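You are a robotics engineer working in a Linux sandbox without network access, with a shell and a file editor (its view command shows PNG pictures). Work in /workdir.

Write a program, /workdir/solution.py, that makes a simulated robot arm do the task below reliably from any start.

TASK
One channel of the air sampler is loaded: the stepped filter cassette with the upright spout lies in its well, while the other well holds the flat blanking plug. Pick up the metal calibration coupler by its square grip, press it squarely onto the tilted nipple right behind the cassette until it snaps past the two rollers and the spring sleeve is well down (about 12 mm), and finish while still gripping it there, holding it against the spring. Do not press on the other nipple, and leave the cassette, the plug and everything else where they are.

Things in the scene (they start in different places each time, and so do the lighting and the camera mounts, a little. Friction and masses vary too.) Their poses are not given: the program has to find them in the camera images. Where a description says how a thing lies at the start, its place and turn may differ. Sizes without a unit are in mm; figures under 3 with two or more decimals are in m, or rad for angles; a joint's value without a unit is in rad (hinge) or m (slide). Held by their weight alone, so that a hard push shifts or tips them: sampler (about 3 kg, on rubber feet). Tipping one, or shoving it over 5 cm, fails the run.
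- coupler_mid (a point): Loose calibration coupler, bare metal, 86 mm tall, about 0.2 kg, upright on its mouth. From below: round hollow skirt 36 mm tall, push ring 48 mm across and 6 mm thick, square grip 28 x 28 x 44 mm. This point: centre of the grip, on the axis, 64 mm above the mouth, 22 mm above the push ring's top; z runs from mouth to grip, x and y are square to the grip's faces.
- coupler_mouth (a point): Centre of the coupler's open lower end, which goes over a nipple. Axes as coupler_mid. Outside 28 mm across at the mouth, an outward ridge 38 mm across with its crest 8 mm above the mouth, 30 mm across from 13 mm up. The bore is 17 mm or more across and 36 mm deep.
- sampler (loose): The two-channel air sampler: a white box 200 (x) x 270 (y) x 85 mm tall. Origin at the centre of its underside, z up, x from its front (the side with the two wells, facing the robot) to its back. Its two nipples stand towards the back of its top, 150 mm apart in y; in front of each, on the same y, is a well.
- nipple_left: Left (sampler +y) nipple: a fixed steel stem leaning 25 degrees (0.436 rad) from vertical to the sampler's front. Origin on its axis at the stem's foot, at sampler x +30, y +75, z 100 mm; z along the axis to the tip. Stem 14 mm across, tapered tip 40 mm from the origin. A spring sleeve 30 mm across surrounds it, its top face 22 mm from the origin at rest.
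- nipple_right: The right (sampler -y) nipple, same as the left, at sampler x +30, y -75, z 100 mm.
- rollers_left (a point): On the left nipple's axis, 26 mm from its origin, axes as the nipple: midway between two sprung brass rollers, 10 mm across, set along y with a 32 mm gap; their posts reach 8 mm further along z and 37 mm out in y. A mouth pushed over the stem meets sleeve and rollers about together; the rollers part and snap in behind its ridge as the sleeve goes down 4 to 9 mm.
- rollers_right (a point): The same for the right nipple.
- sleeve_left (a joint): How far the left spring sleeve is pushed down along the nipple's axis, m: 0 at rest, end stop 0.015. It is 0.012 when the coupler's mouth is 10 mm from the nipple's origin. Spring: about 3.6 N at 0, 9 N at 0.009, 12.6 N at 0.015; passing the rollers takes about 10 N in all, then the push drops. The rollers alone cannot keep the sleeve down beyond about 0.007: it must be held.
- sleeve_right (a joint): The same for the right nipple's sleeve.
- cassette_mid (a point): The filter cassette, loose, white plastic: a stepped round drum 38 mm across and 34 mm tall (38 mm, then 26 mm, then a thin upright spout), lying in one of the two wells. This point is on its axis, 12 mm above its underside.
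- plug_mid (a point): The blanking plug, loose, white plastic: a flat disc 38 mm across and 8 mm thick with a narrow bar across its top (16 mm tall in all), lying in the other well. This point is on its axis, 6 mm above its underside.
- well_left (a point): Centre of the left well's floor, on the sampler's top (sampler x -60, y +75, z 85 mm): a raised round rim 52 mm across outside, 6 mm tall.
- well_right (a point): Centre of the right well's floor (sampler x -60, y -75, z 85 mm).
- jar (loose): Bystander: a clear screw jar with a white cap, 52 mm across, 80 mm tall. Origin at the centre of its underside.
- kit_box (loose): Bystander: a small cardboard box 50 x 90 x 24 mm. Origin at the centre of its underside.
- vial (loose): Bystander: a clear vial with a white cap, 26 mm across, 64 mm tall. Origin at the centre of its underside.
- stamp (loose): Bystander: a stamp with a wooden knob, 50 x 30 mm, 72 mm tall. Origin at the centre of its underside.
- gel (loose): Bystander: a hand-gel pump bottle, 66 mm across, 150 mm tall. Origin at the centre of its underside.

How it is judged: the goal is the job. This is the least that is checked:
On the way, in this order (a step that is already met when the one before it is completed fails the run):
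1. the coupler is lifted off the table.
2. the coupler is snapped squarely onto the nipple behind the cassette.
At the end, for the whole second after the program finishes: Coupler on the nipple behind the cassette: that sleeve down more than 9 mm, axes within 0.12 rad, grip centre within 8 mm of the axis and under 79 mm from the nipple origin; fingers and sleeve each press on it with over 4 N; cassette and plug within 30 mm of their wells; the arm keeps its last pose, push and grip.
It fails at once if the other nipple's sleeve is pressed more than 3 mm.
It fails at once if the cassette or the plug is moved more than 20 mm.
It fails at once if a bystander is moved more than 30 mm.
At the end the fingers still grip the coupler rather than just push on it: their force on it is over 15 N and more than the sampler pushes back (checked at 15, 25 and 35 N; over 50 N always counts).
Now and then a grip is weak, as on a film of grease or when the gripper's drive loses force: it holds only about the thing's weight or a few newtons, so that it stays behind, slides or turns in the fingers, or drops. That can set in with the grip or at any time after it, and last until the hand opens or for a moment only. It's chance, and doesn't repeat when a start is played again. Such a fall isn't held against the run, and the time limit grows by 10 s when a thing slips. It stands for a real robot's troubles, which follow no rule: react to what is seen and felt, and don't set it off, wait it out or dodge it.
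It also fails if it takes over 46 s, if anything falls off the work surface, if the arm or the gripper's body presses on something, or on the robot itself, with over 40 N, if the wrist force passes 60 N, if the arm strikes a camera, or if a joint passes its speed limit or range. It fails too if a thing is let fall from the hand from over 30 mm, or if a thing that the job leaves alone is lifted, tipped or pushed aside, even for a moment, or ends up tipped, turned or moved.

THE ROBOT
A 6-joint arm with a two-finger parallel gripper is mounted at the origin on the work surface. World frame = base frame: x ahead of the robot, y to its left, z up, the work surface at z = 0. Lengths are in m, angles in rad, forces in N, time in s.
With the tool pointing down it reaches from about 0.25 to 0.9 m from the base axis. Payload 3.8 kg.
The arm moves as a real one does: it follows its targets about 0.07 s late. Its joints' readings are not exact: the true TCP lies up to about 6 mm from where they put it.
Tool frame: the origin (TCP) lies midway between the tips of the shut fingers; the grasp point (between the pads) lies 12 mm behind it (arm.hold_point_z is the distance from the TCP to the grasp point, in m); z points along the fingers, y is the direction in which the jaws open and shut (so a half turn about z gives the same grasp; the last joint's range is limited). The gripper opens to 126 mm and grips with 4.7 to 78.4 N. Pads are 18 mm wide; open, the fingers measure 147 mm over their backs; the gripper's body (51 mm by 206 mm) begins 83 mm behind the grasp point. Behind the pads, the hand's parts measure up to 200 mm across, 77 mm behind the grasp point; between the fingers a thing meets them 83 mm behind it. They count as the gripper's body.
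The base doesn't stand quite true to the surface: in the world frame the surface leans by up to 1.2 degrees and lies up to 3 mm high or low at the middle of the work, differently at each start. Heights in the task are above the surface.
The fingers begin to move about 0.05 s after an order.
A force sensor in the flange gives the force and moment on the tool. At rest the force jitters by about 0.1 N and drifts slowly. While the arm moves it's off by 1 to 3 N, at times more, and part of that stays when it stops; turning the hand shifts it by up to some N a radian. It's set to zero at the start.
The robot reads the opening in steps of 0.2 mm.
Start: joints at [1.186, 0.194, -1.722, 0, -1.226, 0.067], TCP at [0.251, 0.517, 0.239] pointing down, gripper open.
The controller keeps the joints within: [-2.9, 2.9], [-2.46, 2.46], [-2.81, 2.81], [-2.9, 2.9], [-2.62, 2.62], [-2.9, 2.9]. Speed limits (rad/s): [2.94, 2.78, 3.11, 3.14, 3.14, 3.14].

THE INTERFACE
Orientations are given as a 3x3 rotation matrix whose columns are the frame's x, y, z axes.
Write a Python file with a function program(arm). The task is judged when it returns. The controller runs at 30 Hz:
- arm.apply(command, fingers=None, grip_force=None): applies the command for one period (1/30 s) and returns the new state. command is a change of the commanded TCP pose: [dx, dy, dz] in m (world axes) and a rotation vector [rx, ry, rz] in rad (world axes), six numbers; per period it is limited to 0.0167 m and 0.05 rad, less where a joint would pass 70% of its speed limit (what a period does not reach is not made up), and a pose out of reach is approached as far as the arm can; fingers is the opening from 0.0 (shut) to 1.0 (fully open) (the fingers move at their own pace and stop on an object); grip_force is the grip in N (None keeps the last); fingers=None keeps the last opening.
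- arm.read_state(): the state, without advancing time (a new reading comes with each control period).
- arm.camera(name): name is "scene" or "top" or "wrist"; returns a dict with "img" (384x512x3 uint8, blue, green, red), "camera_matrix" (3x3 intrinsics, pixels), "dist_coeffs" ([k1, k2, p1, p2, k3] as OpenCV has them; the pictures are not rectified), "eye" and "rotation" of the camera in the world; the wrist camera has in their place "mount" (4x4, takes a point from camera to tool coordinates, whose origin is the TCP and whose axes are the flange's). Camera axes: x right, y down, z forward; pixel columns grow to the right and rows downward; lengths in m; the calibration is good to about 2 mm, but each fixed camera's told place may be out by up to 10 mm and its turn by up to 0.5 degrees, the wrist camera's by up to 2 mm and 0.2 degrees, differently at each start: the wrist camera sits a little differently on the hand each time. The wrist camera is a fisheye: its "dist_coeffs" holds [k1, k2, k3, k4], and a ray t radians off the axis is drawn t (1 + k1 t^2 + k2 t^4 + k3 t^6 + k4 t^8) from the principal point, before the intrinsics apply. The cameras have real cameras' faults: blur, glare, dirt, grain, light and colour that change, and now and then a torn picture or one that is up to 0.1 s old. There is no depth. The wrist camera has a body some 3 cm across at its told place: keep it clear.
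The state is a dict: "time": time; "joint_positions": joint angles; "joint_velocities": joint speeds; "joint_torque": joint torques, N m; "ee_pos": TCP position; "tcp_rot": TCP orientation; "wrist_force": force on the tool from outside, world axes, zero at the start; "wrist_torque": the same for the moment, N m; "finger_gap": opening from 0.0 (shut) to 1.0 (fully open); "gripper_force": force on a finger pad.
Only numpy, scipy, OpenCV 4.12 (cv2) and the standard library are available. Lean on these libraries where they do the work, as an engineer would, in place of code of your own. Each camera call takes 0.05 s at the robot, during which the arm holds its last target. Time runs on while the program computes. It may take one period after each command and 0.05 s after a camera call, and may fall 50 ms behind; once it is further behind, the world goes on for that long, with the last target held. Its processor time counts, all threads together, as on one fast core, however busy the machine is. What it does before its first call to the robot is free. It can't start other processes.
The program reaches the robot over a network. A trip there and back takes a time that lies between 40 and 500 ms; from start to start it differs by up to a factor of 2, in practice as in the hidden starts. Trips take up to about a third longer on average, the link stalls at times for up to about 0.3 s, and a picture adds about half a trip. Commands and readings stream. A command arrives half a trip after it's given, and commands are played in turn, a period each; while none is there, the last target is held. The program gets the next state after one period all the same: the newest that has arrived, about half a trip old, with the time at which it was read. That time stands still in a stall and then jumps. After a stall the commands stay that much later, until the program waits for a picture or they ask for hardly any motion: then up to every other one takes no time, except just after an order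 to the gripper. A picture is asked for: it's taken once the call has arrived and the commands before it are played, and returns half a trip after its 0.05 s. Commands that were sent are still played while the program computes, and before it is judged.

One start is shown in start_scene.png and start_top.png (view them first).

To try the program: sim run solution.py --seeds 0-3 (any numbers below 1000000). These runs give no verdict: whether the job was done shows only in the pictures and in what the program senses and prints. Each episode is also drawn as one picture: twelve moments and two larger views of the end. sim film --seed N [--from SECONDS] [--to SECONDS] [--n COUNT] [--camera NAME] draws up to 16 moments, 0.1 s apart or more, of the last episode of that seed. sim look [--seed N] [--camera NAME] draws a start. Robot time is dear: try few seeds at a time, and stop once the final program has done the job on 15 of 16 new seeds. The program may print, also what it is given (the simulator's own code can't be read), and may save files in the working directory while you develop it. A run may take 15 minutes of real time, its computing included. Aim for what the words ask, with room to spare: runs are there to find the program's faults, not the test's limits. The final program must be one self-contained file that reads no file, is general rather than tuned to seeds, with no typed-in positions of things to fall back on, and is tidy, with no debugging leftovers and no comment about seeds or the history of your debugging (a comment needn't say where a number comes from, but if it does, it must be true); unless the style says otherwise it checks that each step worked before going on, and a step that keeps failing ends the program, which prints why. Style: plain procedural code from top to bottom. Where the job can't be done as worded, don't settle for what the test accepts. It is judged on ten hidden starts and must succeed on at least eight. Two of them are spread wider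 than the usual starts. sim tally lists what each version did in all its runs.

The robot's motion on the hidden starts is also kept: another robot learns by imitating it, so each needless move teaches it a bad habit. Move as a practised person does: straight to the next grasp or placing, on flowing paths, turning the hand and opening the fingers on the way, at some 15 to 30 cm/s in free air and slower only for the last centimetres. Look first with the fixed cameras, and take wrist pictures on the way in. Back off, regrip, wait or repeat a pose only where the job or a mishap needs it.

View /workdir/start_scene.png

View /workdir/start_top.png

```bash
cd /workdir; ls -la; sim --help; sim run --help; sim look --help; sim film --help; nproc; python3 -c "import cv2,scipy,numpy;print(cv2.__version__,scipy.__version__,numpy.__version__)"; pip list 2>/dev/null
```

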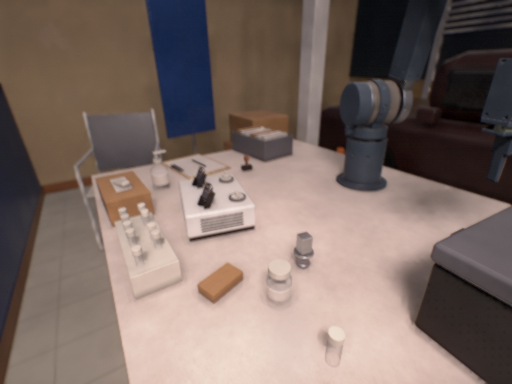

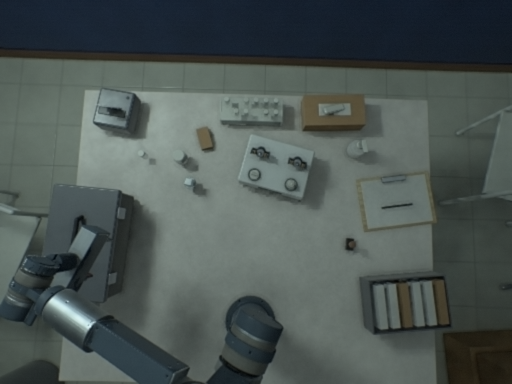

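```text
total 412
drwxr-xr-x  3 agent agent   4096 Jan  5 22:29 .
drwxr-xr-x 23 root  root    4096 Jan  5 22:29 ..
drwxr-xr-x  2 agent agent   4096 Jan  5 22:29 pics
-rw-r--r--  1 agent agent 212468 Jan  1  1970 start_scene.png
-rw-r--r--  1 agent agent 195973 Jan  1  1970 start_top.png
usage: sim [-h] {run,look,film,tally} ...

positional arguments:
  {run,look,film,tally}

options:
  -h, --help            show this help message and exit
usage: sim run [-h] [--seeds SEEDS] [--film] program

positional arguments:
  program

options:
  -h, --help     show this help message and exit
  --seeds SEEDS
  --film
usage: sim look [-h] [--seed SEED] [--camera CAMERA]

options:
  -h, --help       show this help message and exit
  --seed SEED
  --camera CAMERA
usage: sim film [-h] [--seed SEED] [--from START] [--to STOP] [--n N]
                [--camera CAMERA]

options:
  -h, --help       show this help message and exit
  --seed SEED
  --from START
  --to STOP
  --n N
  --camera CAMERA
4
4.12.0 1.16.1 2.3.5
```

```bash
cd /workdir; for s in 1 2 3; do sim look --seed $s; done; sim look --seed 1 --camera wrist; ls pics; sim tally
```

```text
picture: /workdir/pics/look_1.png
picture: /workdir/pics/look_2.png
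picture: /workdir/pics/look_3.png
picture: /workdir/pics/look_4.png
look_1.png
look_2.png
look_3.png
look_4.png
no runs yet
```

View /workdir/pics/look_1.png

View /workdir/pics/look_2.png

View /workdir/pics/look_3.png

View /workdir/pics/look_4.png

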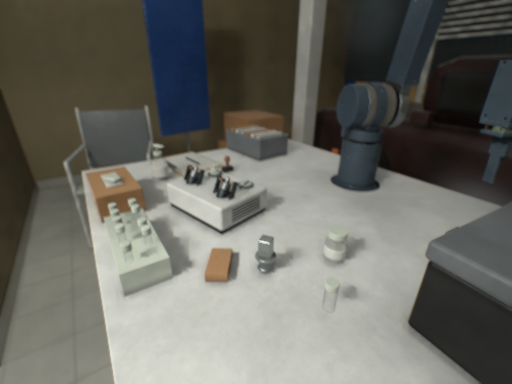

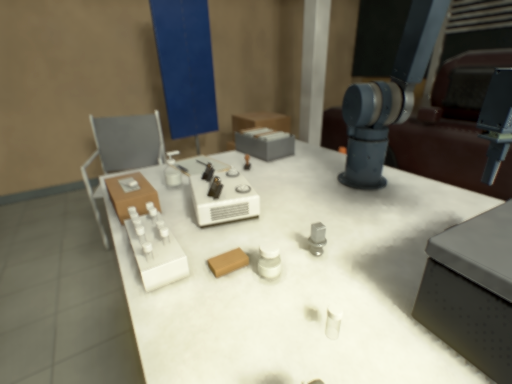

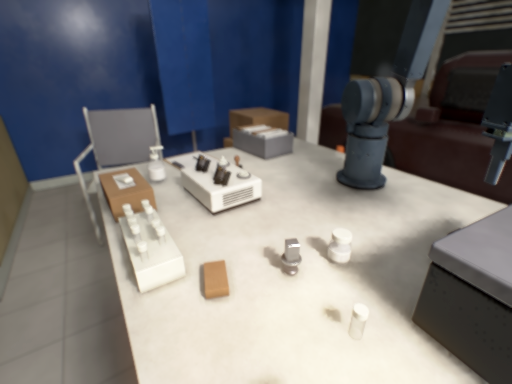

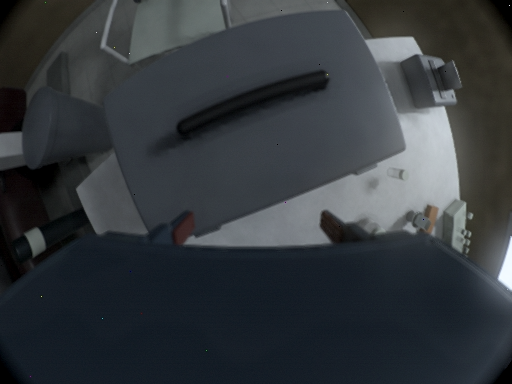

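```bash
cd /workdir; mkdir -p dev data; cat > dev/grab.py <<'E'
import pickle, os, glob, numpy as np
def program(arm):
    n=len(glob.glob('/workdir/data/start_*.pkl'))
    d={'state':arm.read_state()}
    for c in ['top','scene','wrist']:
        d[c]=arm.camera(c); print(c,arm.read_state()['time'])
    d['hold']=arm.hold_point_z
    pickle.dump(d,open('data/start_%d.pkl'%(abs(hash(d['top']['eye'].tobytes() if hasattr(d['top']['eye'],'tobytes') else str(d['top']['eye'])))%10**8),'wb'))
    np.set_printoptions(precision=4,suppress=True)
    print(d['top']['eye'])
E
sim run dev/grab.py --seeds 0-1; ls data pics
```

```text
seed 0: ran (1.77 s)
  peaks (forces smoothed over 0.04 s; joint_speed as a share of its limit): {'wrist_N': 0.06, 'joint_speed': 0.0}
  printed:
    top 0.1083
    scene 0.25
    wrist 0.4417
    [ 0.3479 -0.0115  1.4597]
seed 1: ran (1.78 s)
  peaks (forces smoothed over 0.04 s; joint_speed as a share of its limit): {'wrist_N': 0.05, 'joint_speed': 0.0}
  printed:
    top 0.1167
    scene 0.2917
    wrist 0.4417
    [0.3494 0.0185 1.4779]
2 run
data:
start_36261094.pkl
start_95529892.pkl

pics:
look_1.png
look_2.png
look_3.png
look_4.png
```

```bash
cd /workdir; cat > dev/show.py <<'E'
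import pickle,glob,numpy as np,cv2
np.set_printoptions(precision=4,suppress=True)
for f in glob.glob('data/start_*'):
    d=pickle.load(open(f,'rb'))
    print(f,d['state'],d['hold'])
    for c in ['top','scene','wrist']:
        print(c,{k:v for k,v in d[c].items() if k!='img'})
    a=cv2.resize(d['top']['img'][70:270,120:400],None,fx=3,fy=3,interpolation=cv2.INTER_CUBIC)
    b=cv2.resize(d['scene']['img'][130:330,110:390],None,fx=3,fy=3,interpolation=cv2.INTER_CUBIC)
    cv2.imwrite(f.replace('data','pics').replace('pkl','png'),np.hstack([a,b]))
E
python3 dev/show.py
```

```text
data/start_36261094.pkl {'time': 0.0, 'joint_positions': array([ 1.1862,  0.1942, -1.7238,  0.0001, -1.2257,  0.0672]), 'joint_velocities': array([-0.0005,  0.0005, -0.0022, -0.0008,  0.0026,  0.0023]), 'joint_torque': array([ -0.5793, -33.9367,  23.62  ,  -0.9311,   0.0523,   0.014 ]), 'ee_pos': array([0.2507, 0.5166, 0.2374]), 'tcp_rot': array([[ 0.4366,  0.8997, -0.0009],
       [ 0.8997, -0.4366, -0.002 ],
       [-0.0022,  0.0001, -1.    ]]), 'wrist_force': array([0., 0., 0.]), 'wrist_torque': array([0.0045, 0.003 , 0.0017]), 'gripper_force': 0.0, 'finger_gap': 0.9998731769181992} 0.0115
top {'camera_matrix': array([[351.8187,   0.    , 255.5   ],
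       [  0.    , 351.8187, 191.5   ],
       [  0.    ,   0.    ,   1.    ]]), 'dist_coeffs': array([-0.05,  0.06,  0.  ,  0.  ,  0.  ]), 'eye': array([0.3494, 0.0185, 1.4779]), 'rotation': array([[-0.02  , -0.9924,  0.121 ],
       [-0.9998,  0.0205,  0.0029],
       [-0.0054, -0.121 , -0.9926]])}
scene {'camera_matrix': array([[265.7067,   0.    , 255.5   ],
       [  0.    , 265.7067, 191.5   ],
       [  0.    ,   0.    ,   1.    ]]), 'dist_coeffs': array([0.0016, 0.    , 0.    , 0.    , 0.    ]), 'eye': array([0.9158, 0.6316, 0.4089]), 'rotation': array([[-0.8389,  0.2084, -0.5027],
       [ 0.5438,  0.356 , -0.7599],
       [ 0.0206, -0.9109, -0.412 ]])}
wrist {'camera_matrix': array([[197.712 ,   0.    , 253.836 ],
       [  0.    , 197.7952, 193.4904],
       [  0.    ,   0.    ,   1.    ]]), 'dist_coeffs': array([-0.0218,  0.0016, -0.0009, -0.0003]), 'mount': array([[ 0.0004, -0.9745, -0.2244,  0.065 ],
       [ 1.    ,  0.0004, -0.    , -0.0046],
       [ 0.0001, -0.2244,  0.9745, -0.179 ],
       [ 0.    ,  0.    ,  0.    ,  1.    ]])}
data/start_95529892.pkl {'time': 0.0, 'joint_positions': array([ 1.1862,  0.1942, -1.7233,  0.0001, -1.2257,  0.0672]), 'joint_velocities': array([ 0.0013, -0.0006,  0.0086, -0.0009, -0.0025,  0.    ]), 'joint_torque': array([ -0.0871, -51.5965,  34.2603,  -0.8993,  -0.019 ,   0.0061]), 'ee_pos': array([0.2508, 0.5168, 0.2377]), 'tcp_rot': array([[ 0.4366,  0.8997, -0.0007],
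       [ 0.8997, -0.4366, -0.0015],
       [-0.0016,  0.    , -1.    ]]), 'wrist_force': array([0., 0., 0.]), 'wrist_torque': array([-0.    , -0.0004,  0.0002]), 'gripper_force': 0.0, 'finger_gap': 0.9998731769181992} 0.0115
top {'camera_matrix': array([[351.8187,   0.    , 255.5   ],
       [  0.    , 351.8187, 191.5   ],
       [  0.    ,   0.    ,   1.    ]]), 'dist_coeffs': array([-0.05,  0.06,  0.  ,  0.  ,  0.  ]), 'eye': array([ 0.3479, -0.0115,  1.4597]), 'rotation': array([[-0.0102, -0.9915,  0.1294],
       [-0.9999,  0.0114,  0.0087],
       [-0.0101, -0.1293, -0.9916]])}
scene {'camera_matrix': array([[265.7067,   0.    , 255.5   ],
       [  0.    , 265.7067, 191.5   ],
       [  0.    ,   0.    ,   1.    ]]), 'dist_coeffs': array([0.0016, 0.    , 0.    , 0.    , 0.    ]), 'eye': array([0.9046, 0.6462, 0.4681]), 'rotation': array([[-0.8517,  0.2222, -0.4746],
       [ 0.5238,  0.3918, -0.7564],
       [ 0.0178, -0.8928, -0.45  ]])}
wrist {'camera_matrix': array([[197.712 ,   0.    , 253.836 ],
       [  0.    , 197.7952, 193.4904],
       [  0.    ,   0.    ,   1.    ]]), 'dist_coeffs': array([-0.0218,  0.0016, -0.0009, -0.0003]), 'mount': array([[ 0.0004, -0.9745, -0.2244,  0.065 ],
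       [ 1.    ,  0.0004, -0.    , -0.0046],
       [ 0.0001, -0.2244,  0.9745, -0.179 ],
       [ 0.    ,  0.    ,  0.    ,  1.    ]])}
```

View /workdir/pics/start_36261094.png

View /workdir/pics/start_95529892.png

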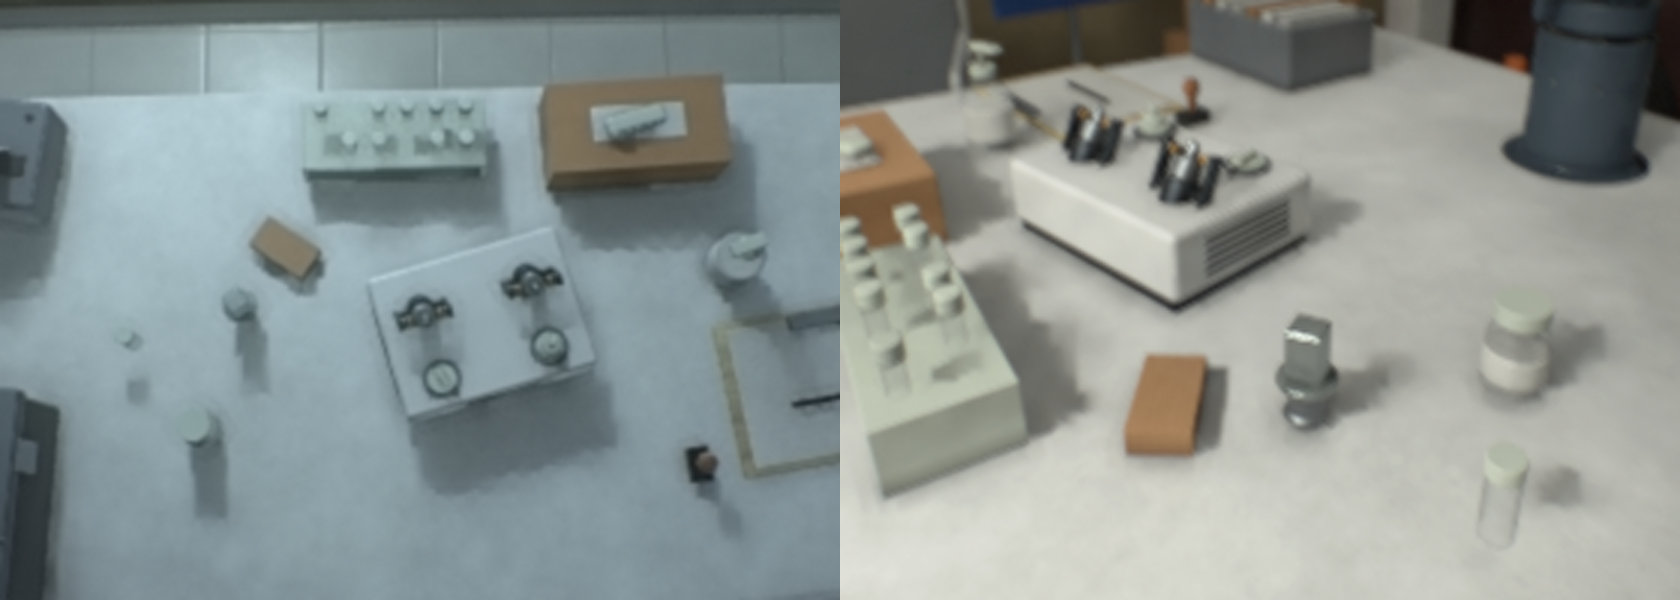

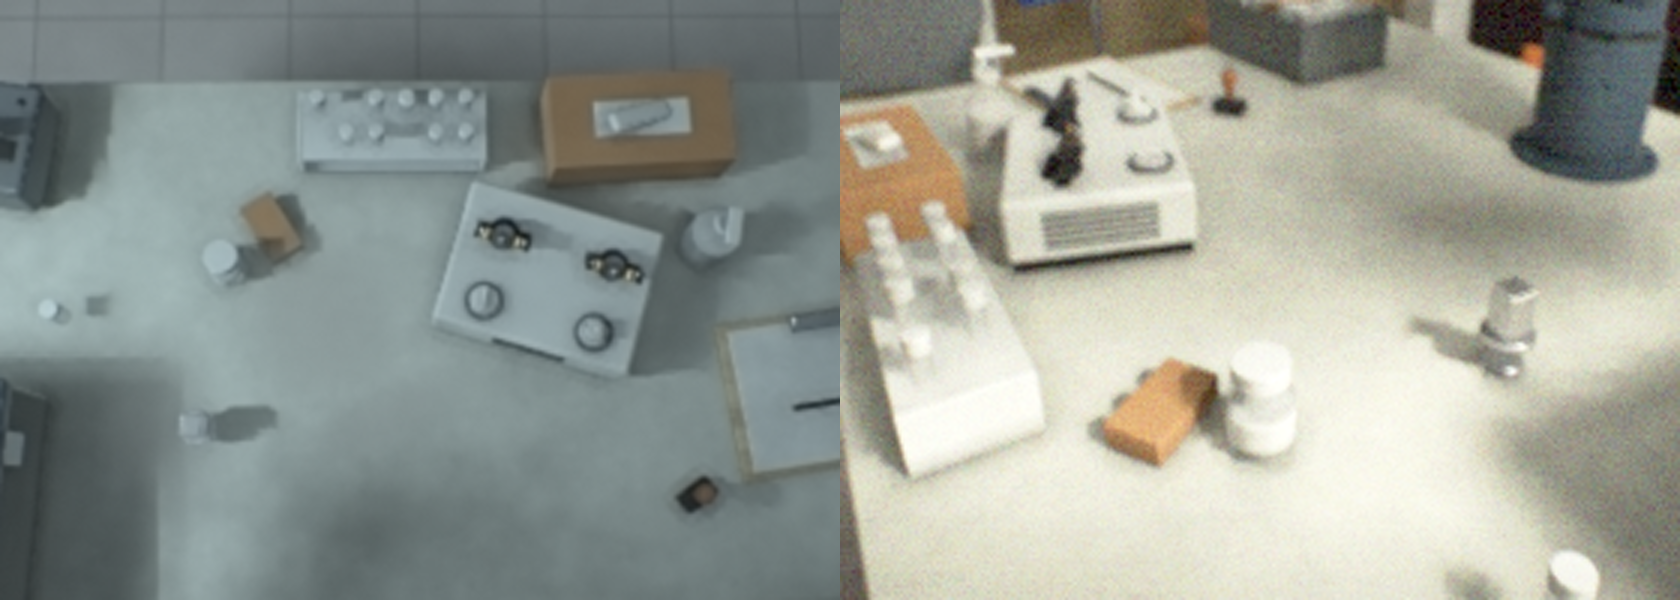

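```bash
cd /workdir; mv data/start_95529892.pkl data/s0.pkl; mv data/start_36261094.pkl data/s1.pkl; rm pics/start_*
cat > dev/grab.py <<'E'
import pickle, numpy as np
def program(arm):
    d={'state':arm.read_state()}
    for c in ['top','scene','wrist']:
        d[c]=arm.camera(c)
    k=int(abs(d['top']['eye'][0])*1e9)
    pickle.dump(d,open('data/tmp_%d.pkl'%k,'wb'))
    print('FILE',k,arm.read_state()['time'])
E
cat > dev/run.sh <<'E'
#!/bin/bash
# usage: run.sh program seeds prefix
sim run $1 --seeds $2 | tee /tmp/out.txt
awk -v p=$3 '/^seed/{s=$2; sub(":","",s)} /FILE/{system("mv data/tmp_"$2".pkl data/"p s".pkl")}' /tmp/out.txt
E
chmod +x dev/run.sh; dev/run.sh dev/grab.py 2-15 s | grep FILE
cat > dev/show.py <<'E'
import pickle,glob,numpy as np,cv2
for c,sl in (('top',np.s_[70:290,100:400]),('scene',np.s_[130:350,110:410])):
    im=[cv2.resize(pickle.load(open(f'data/s{i}.pkl','rb'))[c]['img'][sl],None,fx=1.5,fy=1.5,interpolation=cv2.INTER_CUBIC) for i in range(16)]
    cv2.imwrite(f'pics/all_{c}.png',np.vstack([np.hstack(im[i:i+4]) for i in range(0,16,4)]))
E
python3 dev/show.py
```

View /workdir/pics/all_top.png

View /workdir/pics/all_scene.png

```text
    FILE 334643218 0.4917
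    FILE 323008517 0.4
    FILE 344190393 0.4
    FILE 337500712 0.5833
    FILE 383353257 0.3917
    FILE 307044199 0.5333
    FILE 369136107 0.4667
    FILE 359839701 0.4
    FILE 384346859 0.4167
    FILE 320244718 0.5
    FILE 325195023 0.475
    FILE 378509671 0.3333
    FILE 343971062 0.45
    FILE 331317979 0.425
```

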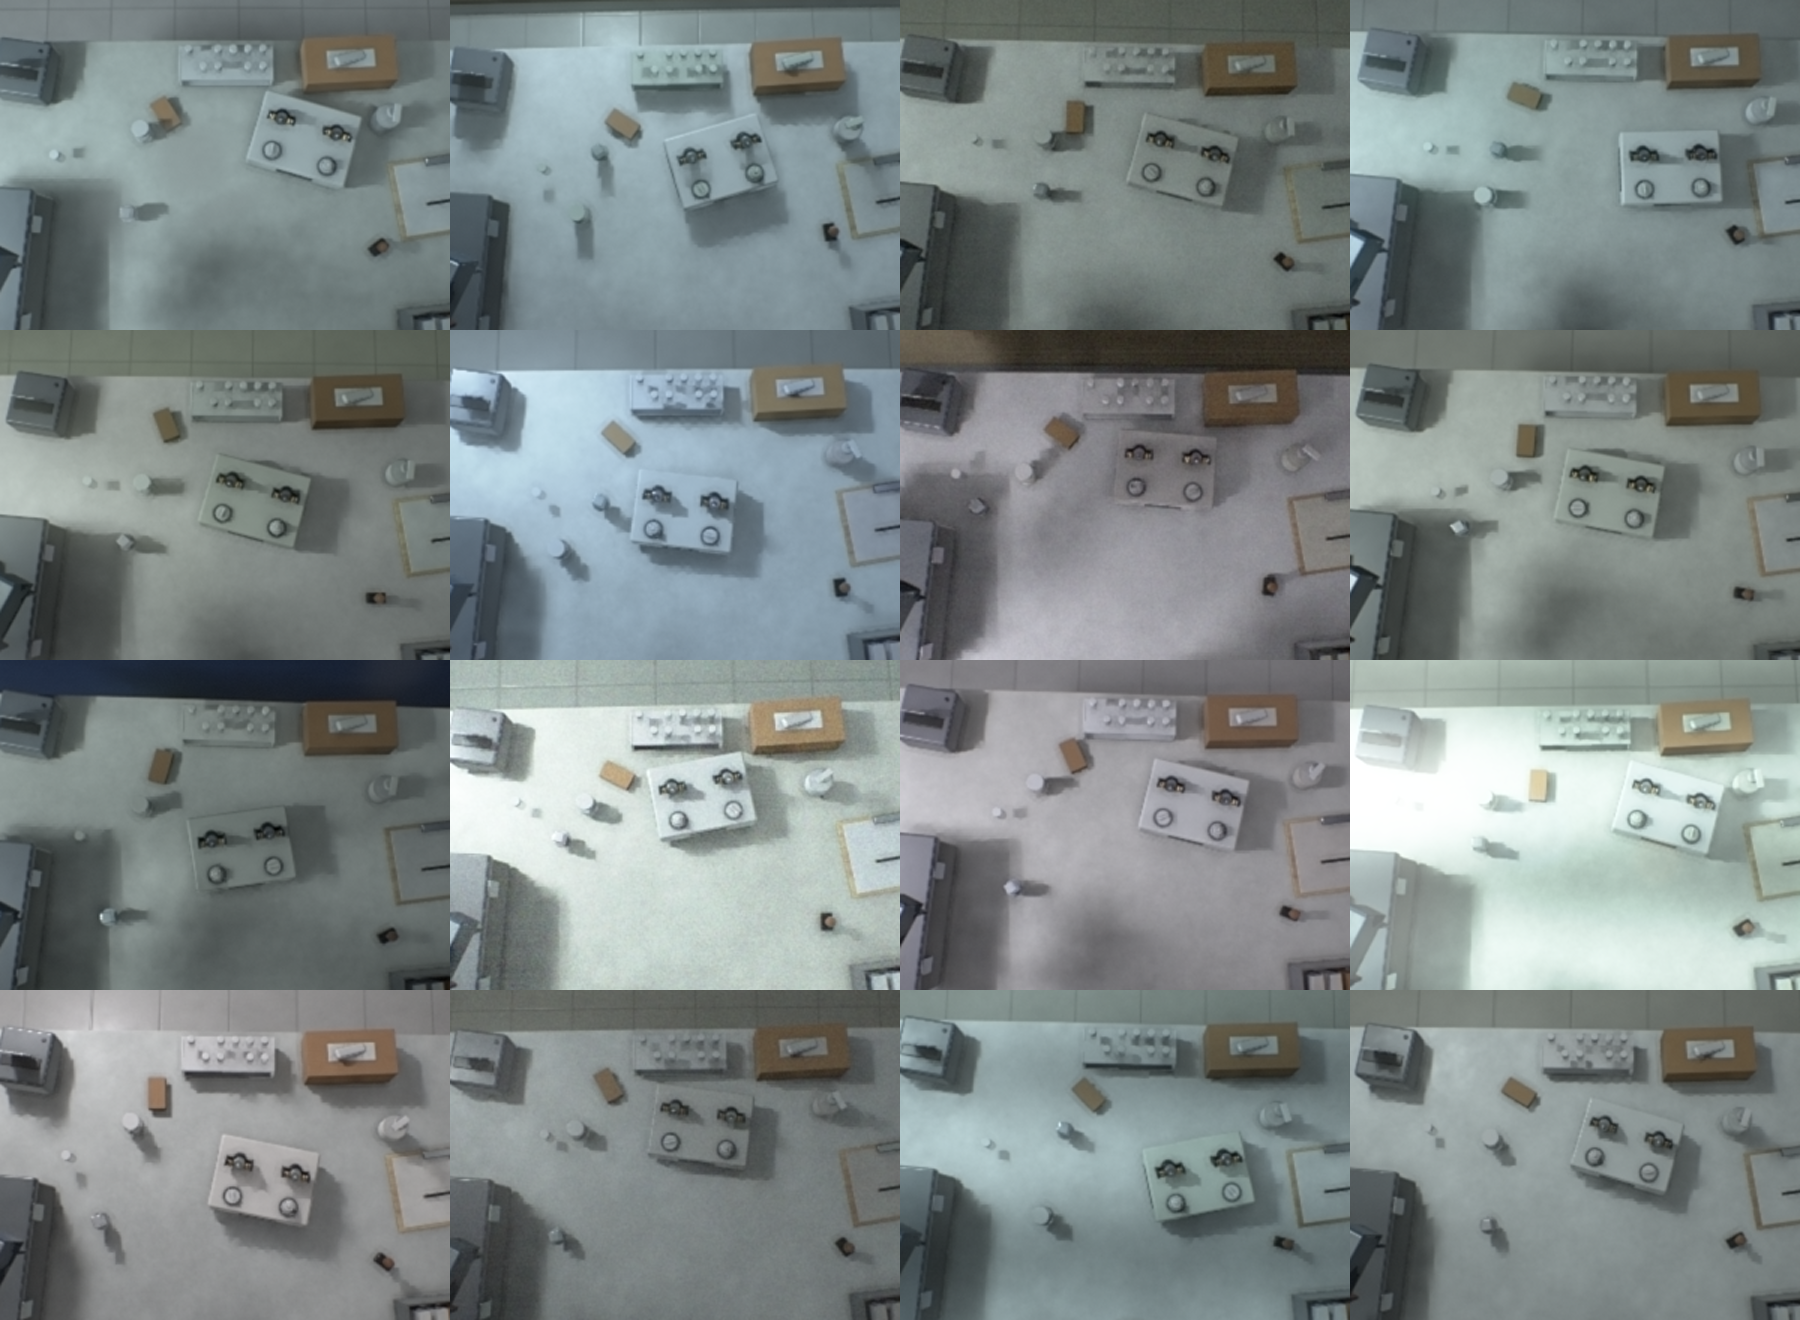

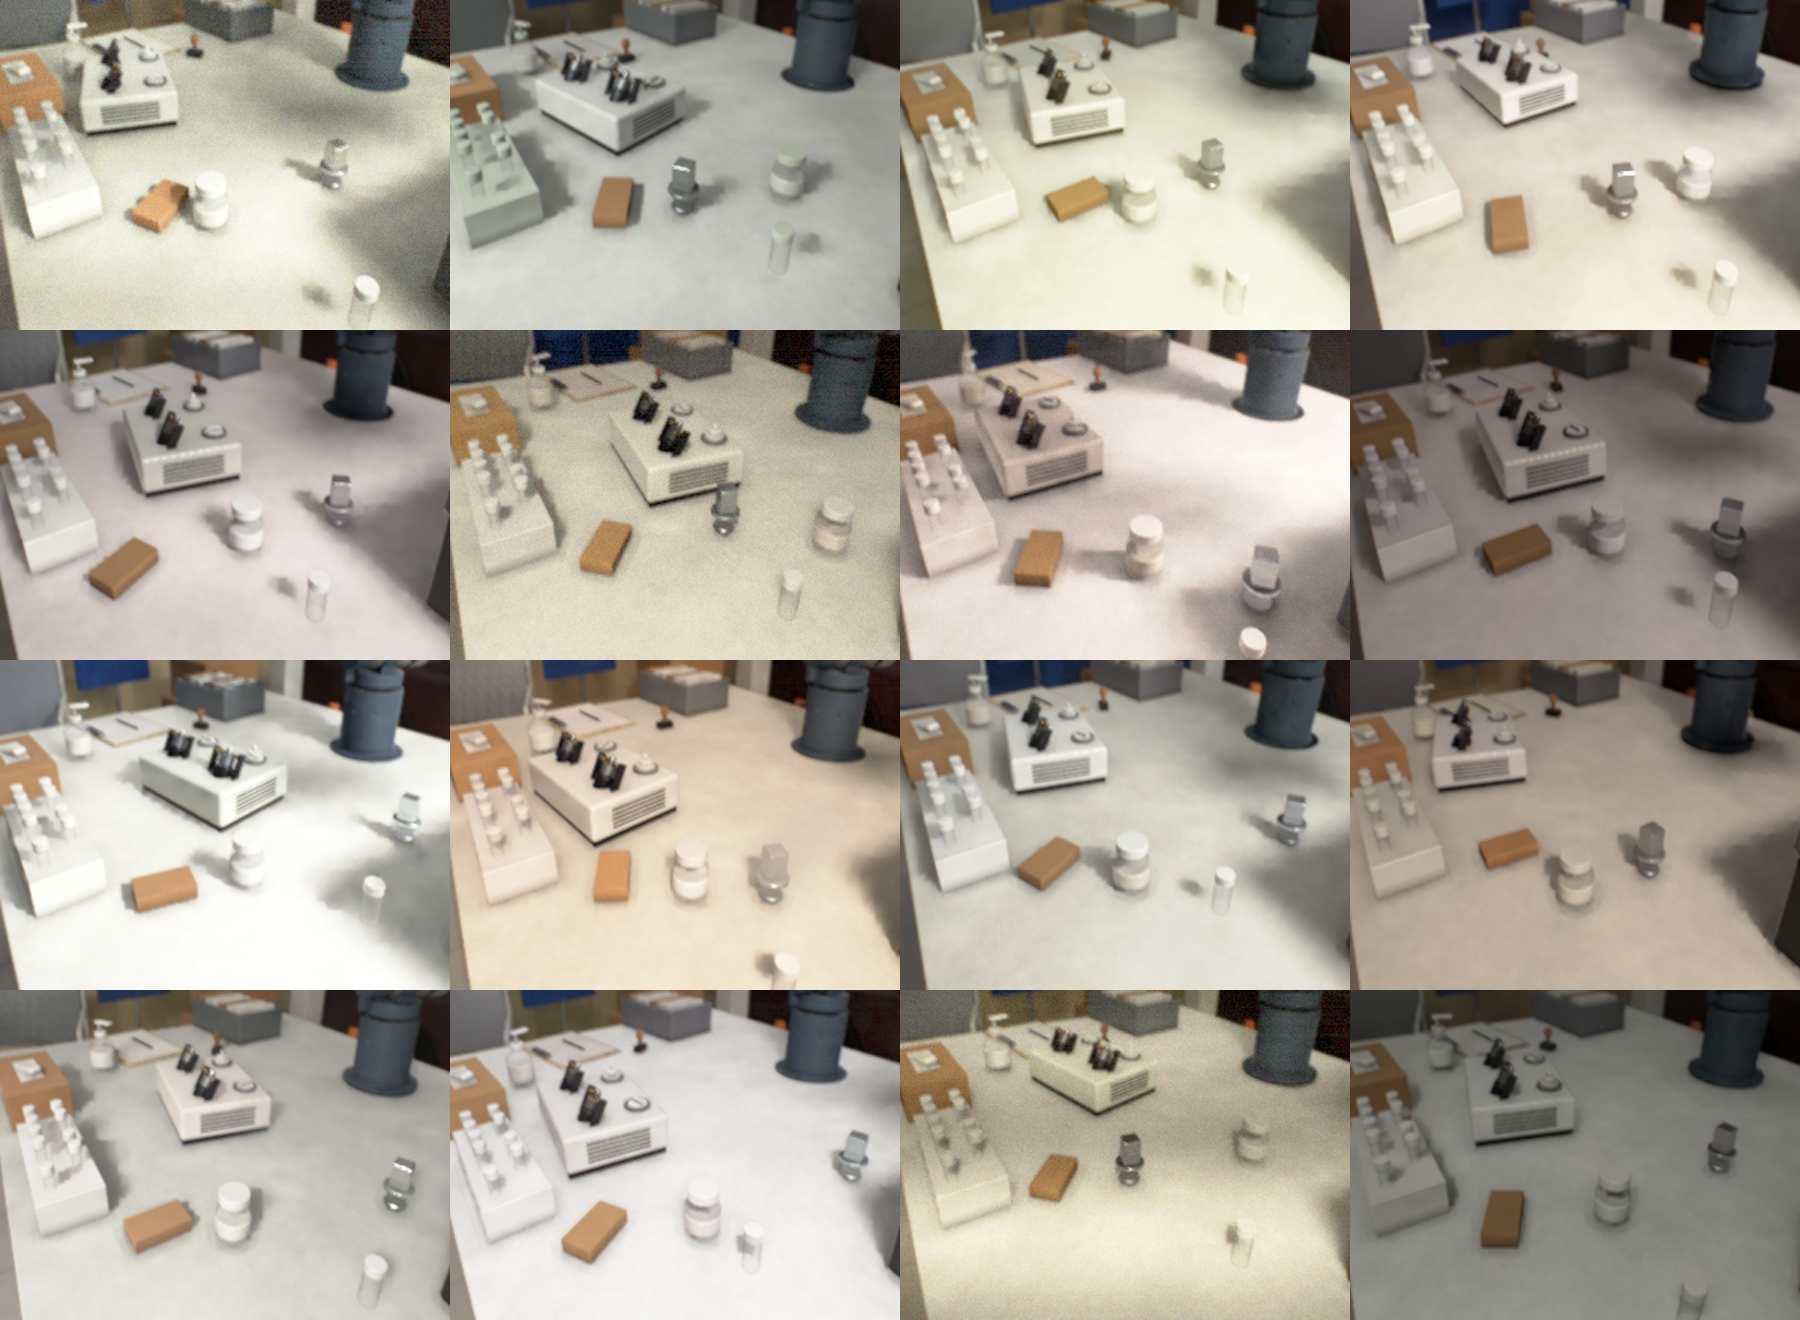

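```bash
cd /workdir; cat > dev/v1.py <<'E'
import cv2
import numpy as np
from scipy.spatial.transform import Rotation
cv2.setNumThreads(1)
UP=np.array([0,0,1.])
def turn(v): return Rotation.from_rotvec(v).as_matrix()
def unit(v): return v/np.linalg.norm(v,axis=-1,keepdims=True)
def make_view(shot,state=None):
    v=dict(K=shot['camera_matrix'],k=shot['dist_coeffs'],fisheye='mount' in shot,img=shot['img'])
    if v['fisheye']:
        v['eye']=state['ee_pos']+state['tcp_rot']@shot['mount'][:3,3]
        v['rot']=state['tcp_rot']@shot['mount'][:3,:3]
    else: v['eye'],v['rot']=shot['eye'],shot['rotation']
    g=cv2.cvtColor(shot['img'],cv2.COLOR_BGR2GRAY).astype(np.float32)
    v['log']=np.log(cv2.GaussianBlur(g,(0,0),.7)+8)
    return v
def project(v,p):
    c=(p-v['eye'])@v['rot']; k=v['k']
    r=np.hypot(c[...,0],c[...,1])+1e-9
    if v['fisheye']:
        t=np.arctan2(r,c[...,2]); s=t*t
        d=t*(1+s*(k[0]+s*(k[1]+s*(k[2]+s*k[3]))))
    else:
        t=r/np.maximum(c[...,2],1e-3); s=t*t
        d=t*(1+s*(k[0]+s*(k[1]+s*k[4])))
    return c[...,:2]*(d/r)[...,None]*np.diag(v['K'])[:2]+v['K'][:2,2]
def sample(im,px):
    m=px.astype(np.float32).reshape(-1,px.shape[-2],2)
    return cv2.remap(im,m,None,cv2.INTER_LINEAR,borderMode=cv2.BORDER_REPLICATE).reshape(px.shape[:-1]+im.shape[2:])
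def grid(xs,ys,z):
    x,y=np.meshgrid(xs,ys,indexing='ij'); return np.dstack([x,y,np.full_like(x,z)])
def find_sampler(top):
    g=grid(np.arange(.15,.95,.004),np.arange(-.55,.55,.004),.095)
    flat=sample(top['log'],project(top,g))
    dark=cv2.morphologyEx(flat,cv2.MORPH_BLACKHAT,np.ones((13,13)))
    a=np.arange(-35,36)*.004; t=grid(a,a,0); best=(-1,)
    for yaw in np.radians(np.arange(-75,76,3)):
        q=t@turn(UP*yaw); x,y=q[...,0],abs(q[...,1])-.075
        m=.6*(abs(np.hypot(x+.06,y)-.023)<.004)+((np.hypot(x-.026,y)<.018)|((abs(x-.022)<.01)&(abs(y)<.037)))
        r=cv2.matchTemplate(dark,cv2.GaussianBlur(m.astype(np.float32),(0,0),1),cv2.TM_CCOEFF_NORMED)
        _,s,_,(j,i)=cv2.minMaxLoc(r)
        if s>best[0]: best=(s,g[i+35,j+35]*[1,1,0],yaw)
    return best
def find_coupler(scene,top,samp):
    g=grid(np.arange(.2,.8,.005),np.arange(-.45,.5,.005),0)
    d=g-scene['eye']; side=unit(np.cross(d,UP)); away=np.cross(UP,side)
    # outline: sideways, away, height, outward direction (side, up)
    o=[(s*w,0,h,s,0) for s in(-1,1) for w,h in((.017,.084),(.017,.074),(.017,.064),(.024,.04),(.024,.036),(.016,.017),(.018,.007))]
    o+=[(s,.014,.086,0,1) for s in(-.007,.007)]+[(s,-.013,0,0,-1) for s in(-.006,.006)]
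    con=[]
    for a,b,h,ns,nu in o:
        p=g+a*side+b*away+h*UP; n=(ns*side+nu*UP)*.005
        con.append(sample(scene['log'],project(scene,p+n))-sample(scene['log'],project(scene,p-n)))
    con=np.tanh(np.array(con)/.15)
    parts=np.array([con[:7].mean(0),con[7:14].mean(0),con[14:].mean(0)])
    s=(con.mean(0)+parts.min(0))/2
    q=(g-samp[1])@turn(UP*samp[2])
    s[(abs(q[...,0])<.11)&(abs(q[...,1])<.145)]=-1
    out=[]
    for _ in range(3):
        i=np.unravel_index(s.argmax(),s.shape); out.append((s[i],g[i]))
        s[np.linalg.norm(g-g[i],axis=-1)<.05]=-1
    return out
E
cat > dev/t1.py <<'E'
import pickle,time,sys; sys.path.insert(0,'dev')
from v1 import *
np.set_printoptions(precision=3,suppress=True)
for i in range(16):
    d=pickle.load(open(f'data/s{i}.pkl','rb')); top,sc=make_view(d['top']),make_view(d['scene'])
    t=time.time(); s=find_sampler(top); t1=time.time(); c=find_coupler(sc,top,s)
    print(i,'%.2f'%s[0],s[1],round(np.degrees(s[2])),[('%.2f'%a,b[:2]) for a,b in c],'%.2f %.2f'%(t1-t,time.time()-t1))
E
python3 dev/t1.py
```

```text
0 0.70 [ 0.658 -0.194  0.   ] -18 [('0.87', array([ 0.625, -0.35 ])), ('0.64', array([0.43, 0.27])), ('0.46', array([0.695, 0.25 ]))] 0.04 0.04
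1 0.81 [ 0.582 -0.078  0.   ] 15 [('0.91', array([0.635, 0.25 ])), ('0.65', array([0.8 , 0.15])), ('0.50', array([ 0.66 , -0.375]))] 0.04 0.03
2 0.78 [ 0.61  -0.138  0.   ] -15 [('0.80', array([0.505, 0.265])), ('0.76', array([ 0.56 , -0.325])), ('0.55', array([ 0.655, -0.305]))] 0.04 0.03
3 0.79 [ 0.562 -0.214  0.   ] 3 [('0.83', array([0.6  , 0.275])), ('0.75', array([ 0.535, -0.42 ])), ('0.54', array([ 0.65, -0.39]))] 0.04 0.03
4 0.79 [ 0.57  -0.042  0.   ] -15 [('0.86', array([ 0.505, -0.28 ])), ('0.67', array([0.44, 0.31])), ('0.63', array([ 0.695, -0.015]))] 0.04 0.03
5 0.61 [ 0.526 -0.002  0.   ] -9 [('0.95', array([0.555, 0.225])), ('0.93', array([ 0.48, -0.21])), ('0.53', array([ 0.655, -0.42 ]))] 0.04 0.03
6 0.68 [ 0.666 -0.09   0.   ] -3 [('0.89', array([ 0.64 , -0.305])), ('0.53', array([0.675, 0.32 ])), ('0.52', array([ 0.645, -0.355]))] 0.04 0.03
7 0.75 [ 0.59 -0.05  0.  ] -9 [('0.93', array([ 0.53 , -0.255])), ('0.55', array([ 0.71 , -0.005])), ('0.50', array([0.465, 0.355]))] 0.04 0.03
8 0.80 [ 0.522 -0.03   0.   ] 9 [('0.62', array([ 0.49 , -0.265])), ('0.50', array([0.33 , 0.325])), ('0.50', array([ 0.465, -0.31 ]))] 0.04 0.03
9 0.62 [ 0.762 -0.314  0.   ] 3 [('0.58', array([0.56 , 0.355])), ('0.57', array([ 0.635, -0.055])), ('0.54', array([ 0.575, -0.21 ]))] 0.04 0.03
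10 0.79 [ 0.622 -0.166  0.   ] -12 [('0.88', array([0.37 , 0.325])), ('0.66', array([ 0.575, -0.405])), ('0.64', array([ 0.745, -0.12 ]))] 0.04 0.03
11 0.70 [ 0.618 -0.214  0.   ] -18 [('0.87', array([0.54 , 0.315])), ('0.73', array([ 0.615, -0.37 ])), ('0.69', array([ 0.59 , -0.415]))] 0.04 0.03
12 0.67 [ 0.51  -0.074  0.   ] -12 [('0.79', array([ 0.45 , -0.305])), ('0.67', array([0.405, 0.37 ])), ('0.61', array([0.795, 0.   ]))] 0.04 0.03
13 0.61 [ 0.766 -0.302  0.   ] 0 [('0.97', array([ 0.635, -0.07 ])), ('0.85', array([ 0.61, -0.25])), ('0.80', array([0.355, 0.36 ]))] 0.04 0.03
14 0.71 [ 0.506 -0.162  0.   ] 12 [('0.98', array([0.625, 0.205])), ('0.58', array([ 0.48 , -0.385])), ('0.50', array([ 0.485, -0.315]))] 0.04 0.03
15 0.61 [ 0.594 -0.09   0.   ] -15 [('0.98', array([0.375, 0.29 ])), ('0.82', array([ 0.55, -0.29])), ('0.64', array([ 0.395, -0.285]))] 0.04 0.03
```

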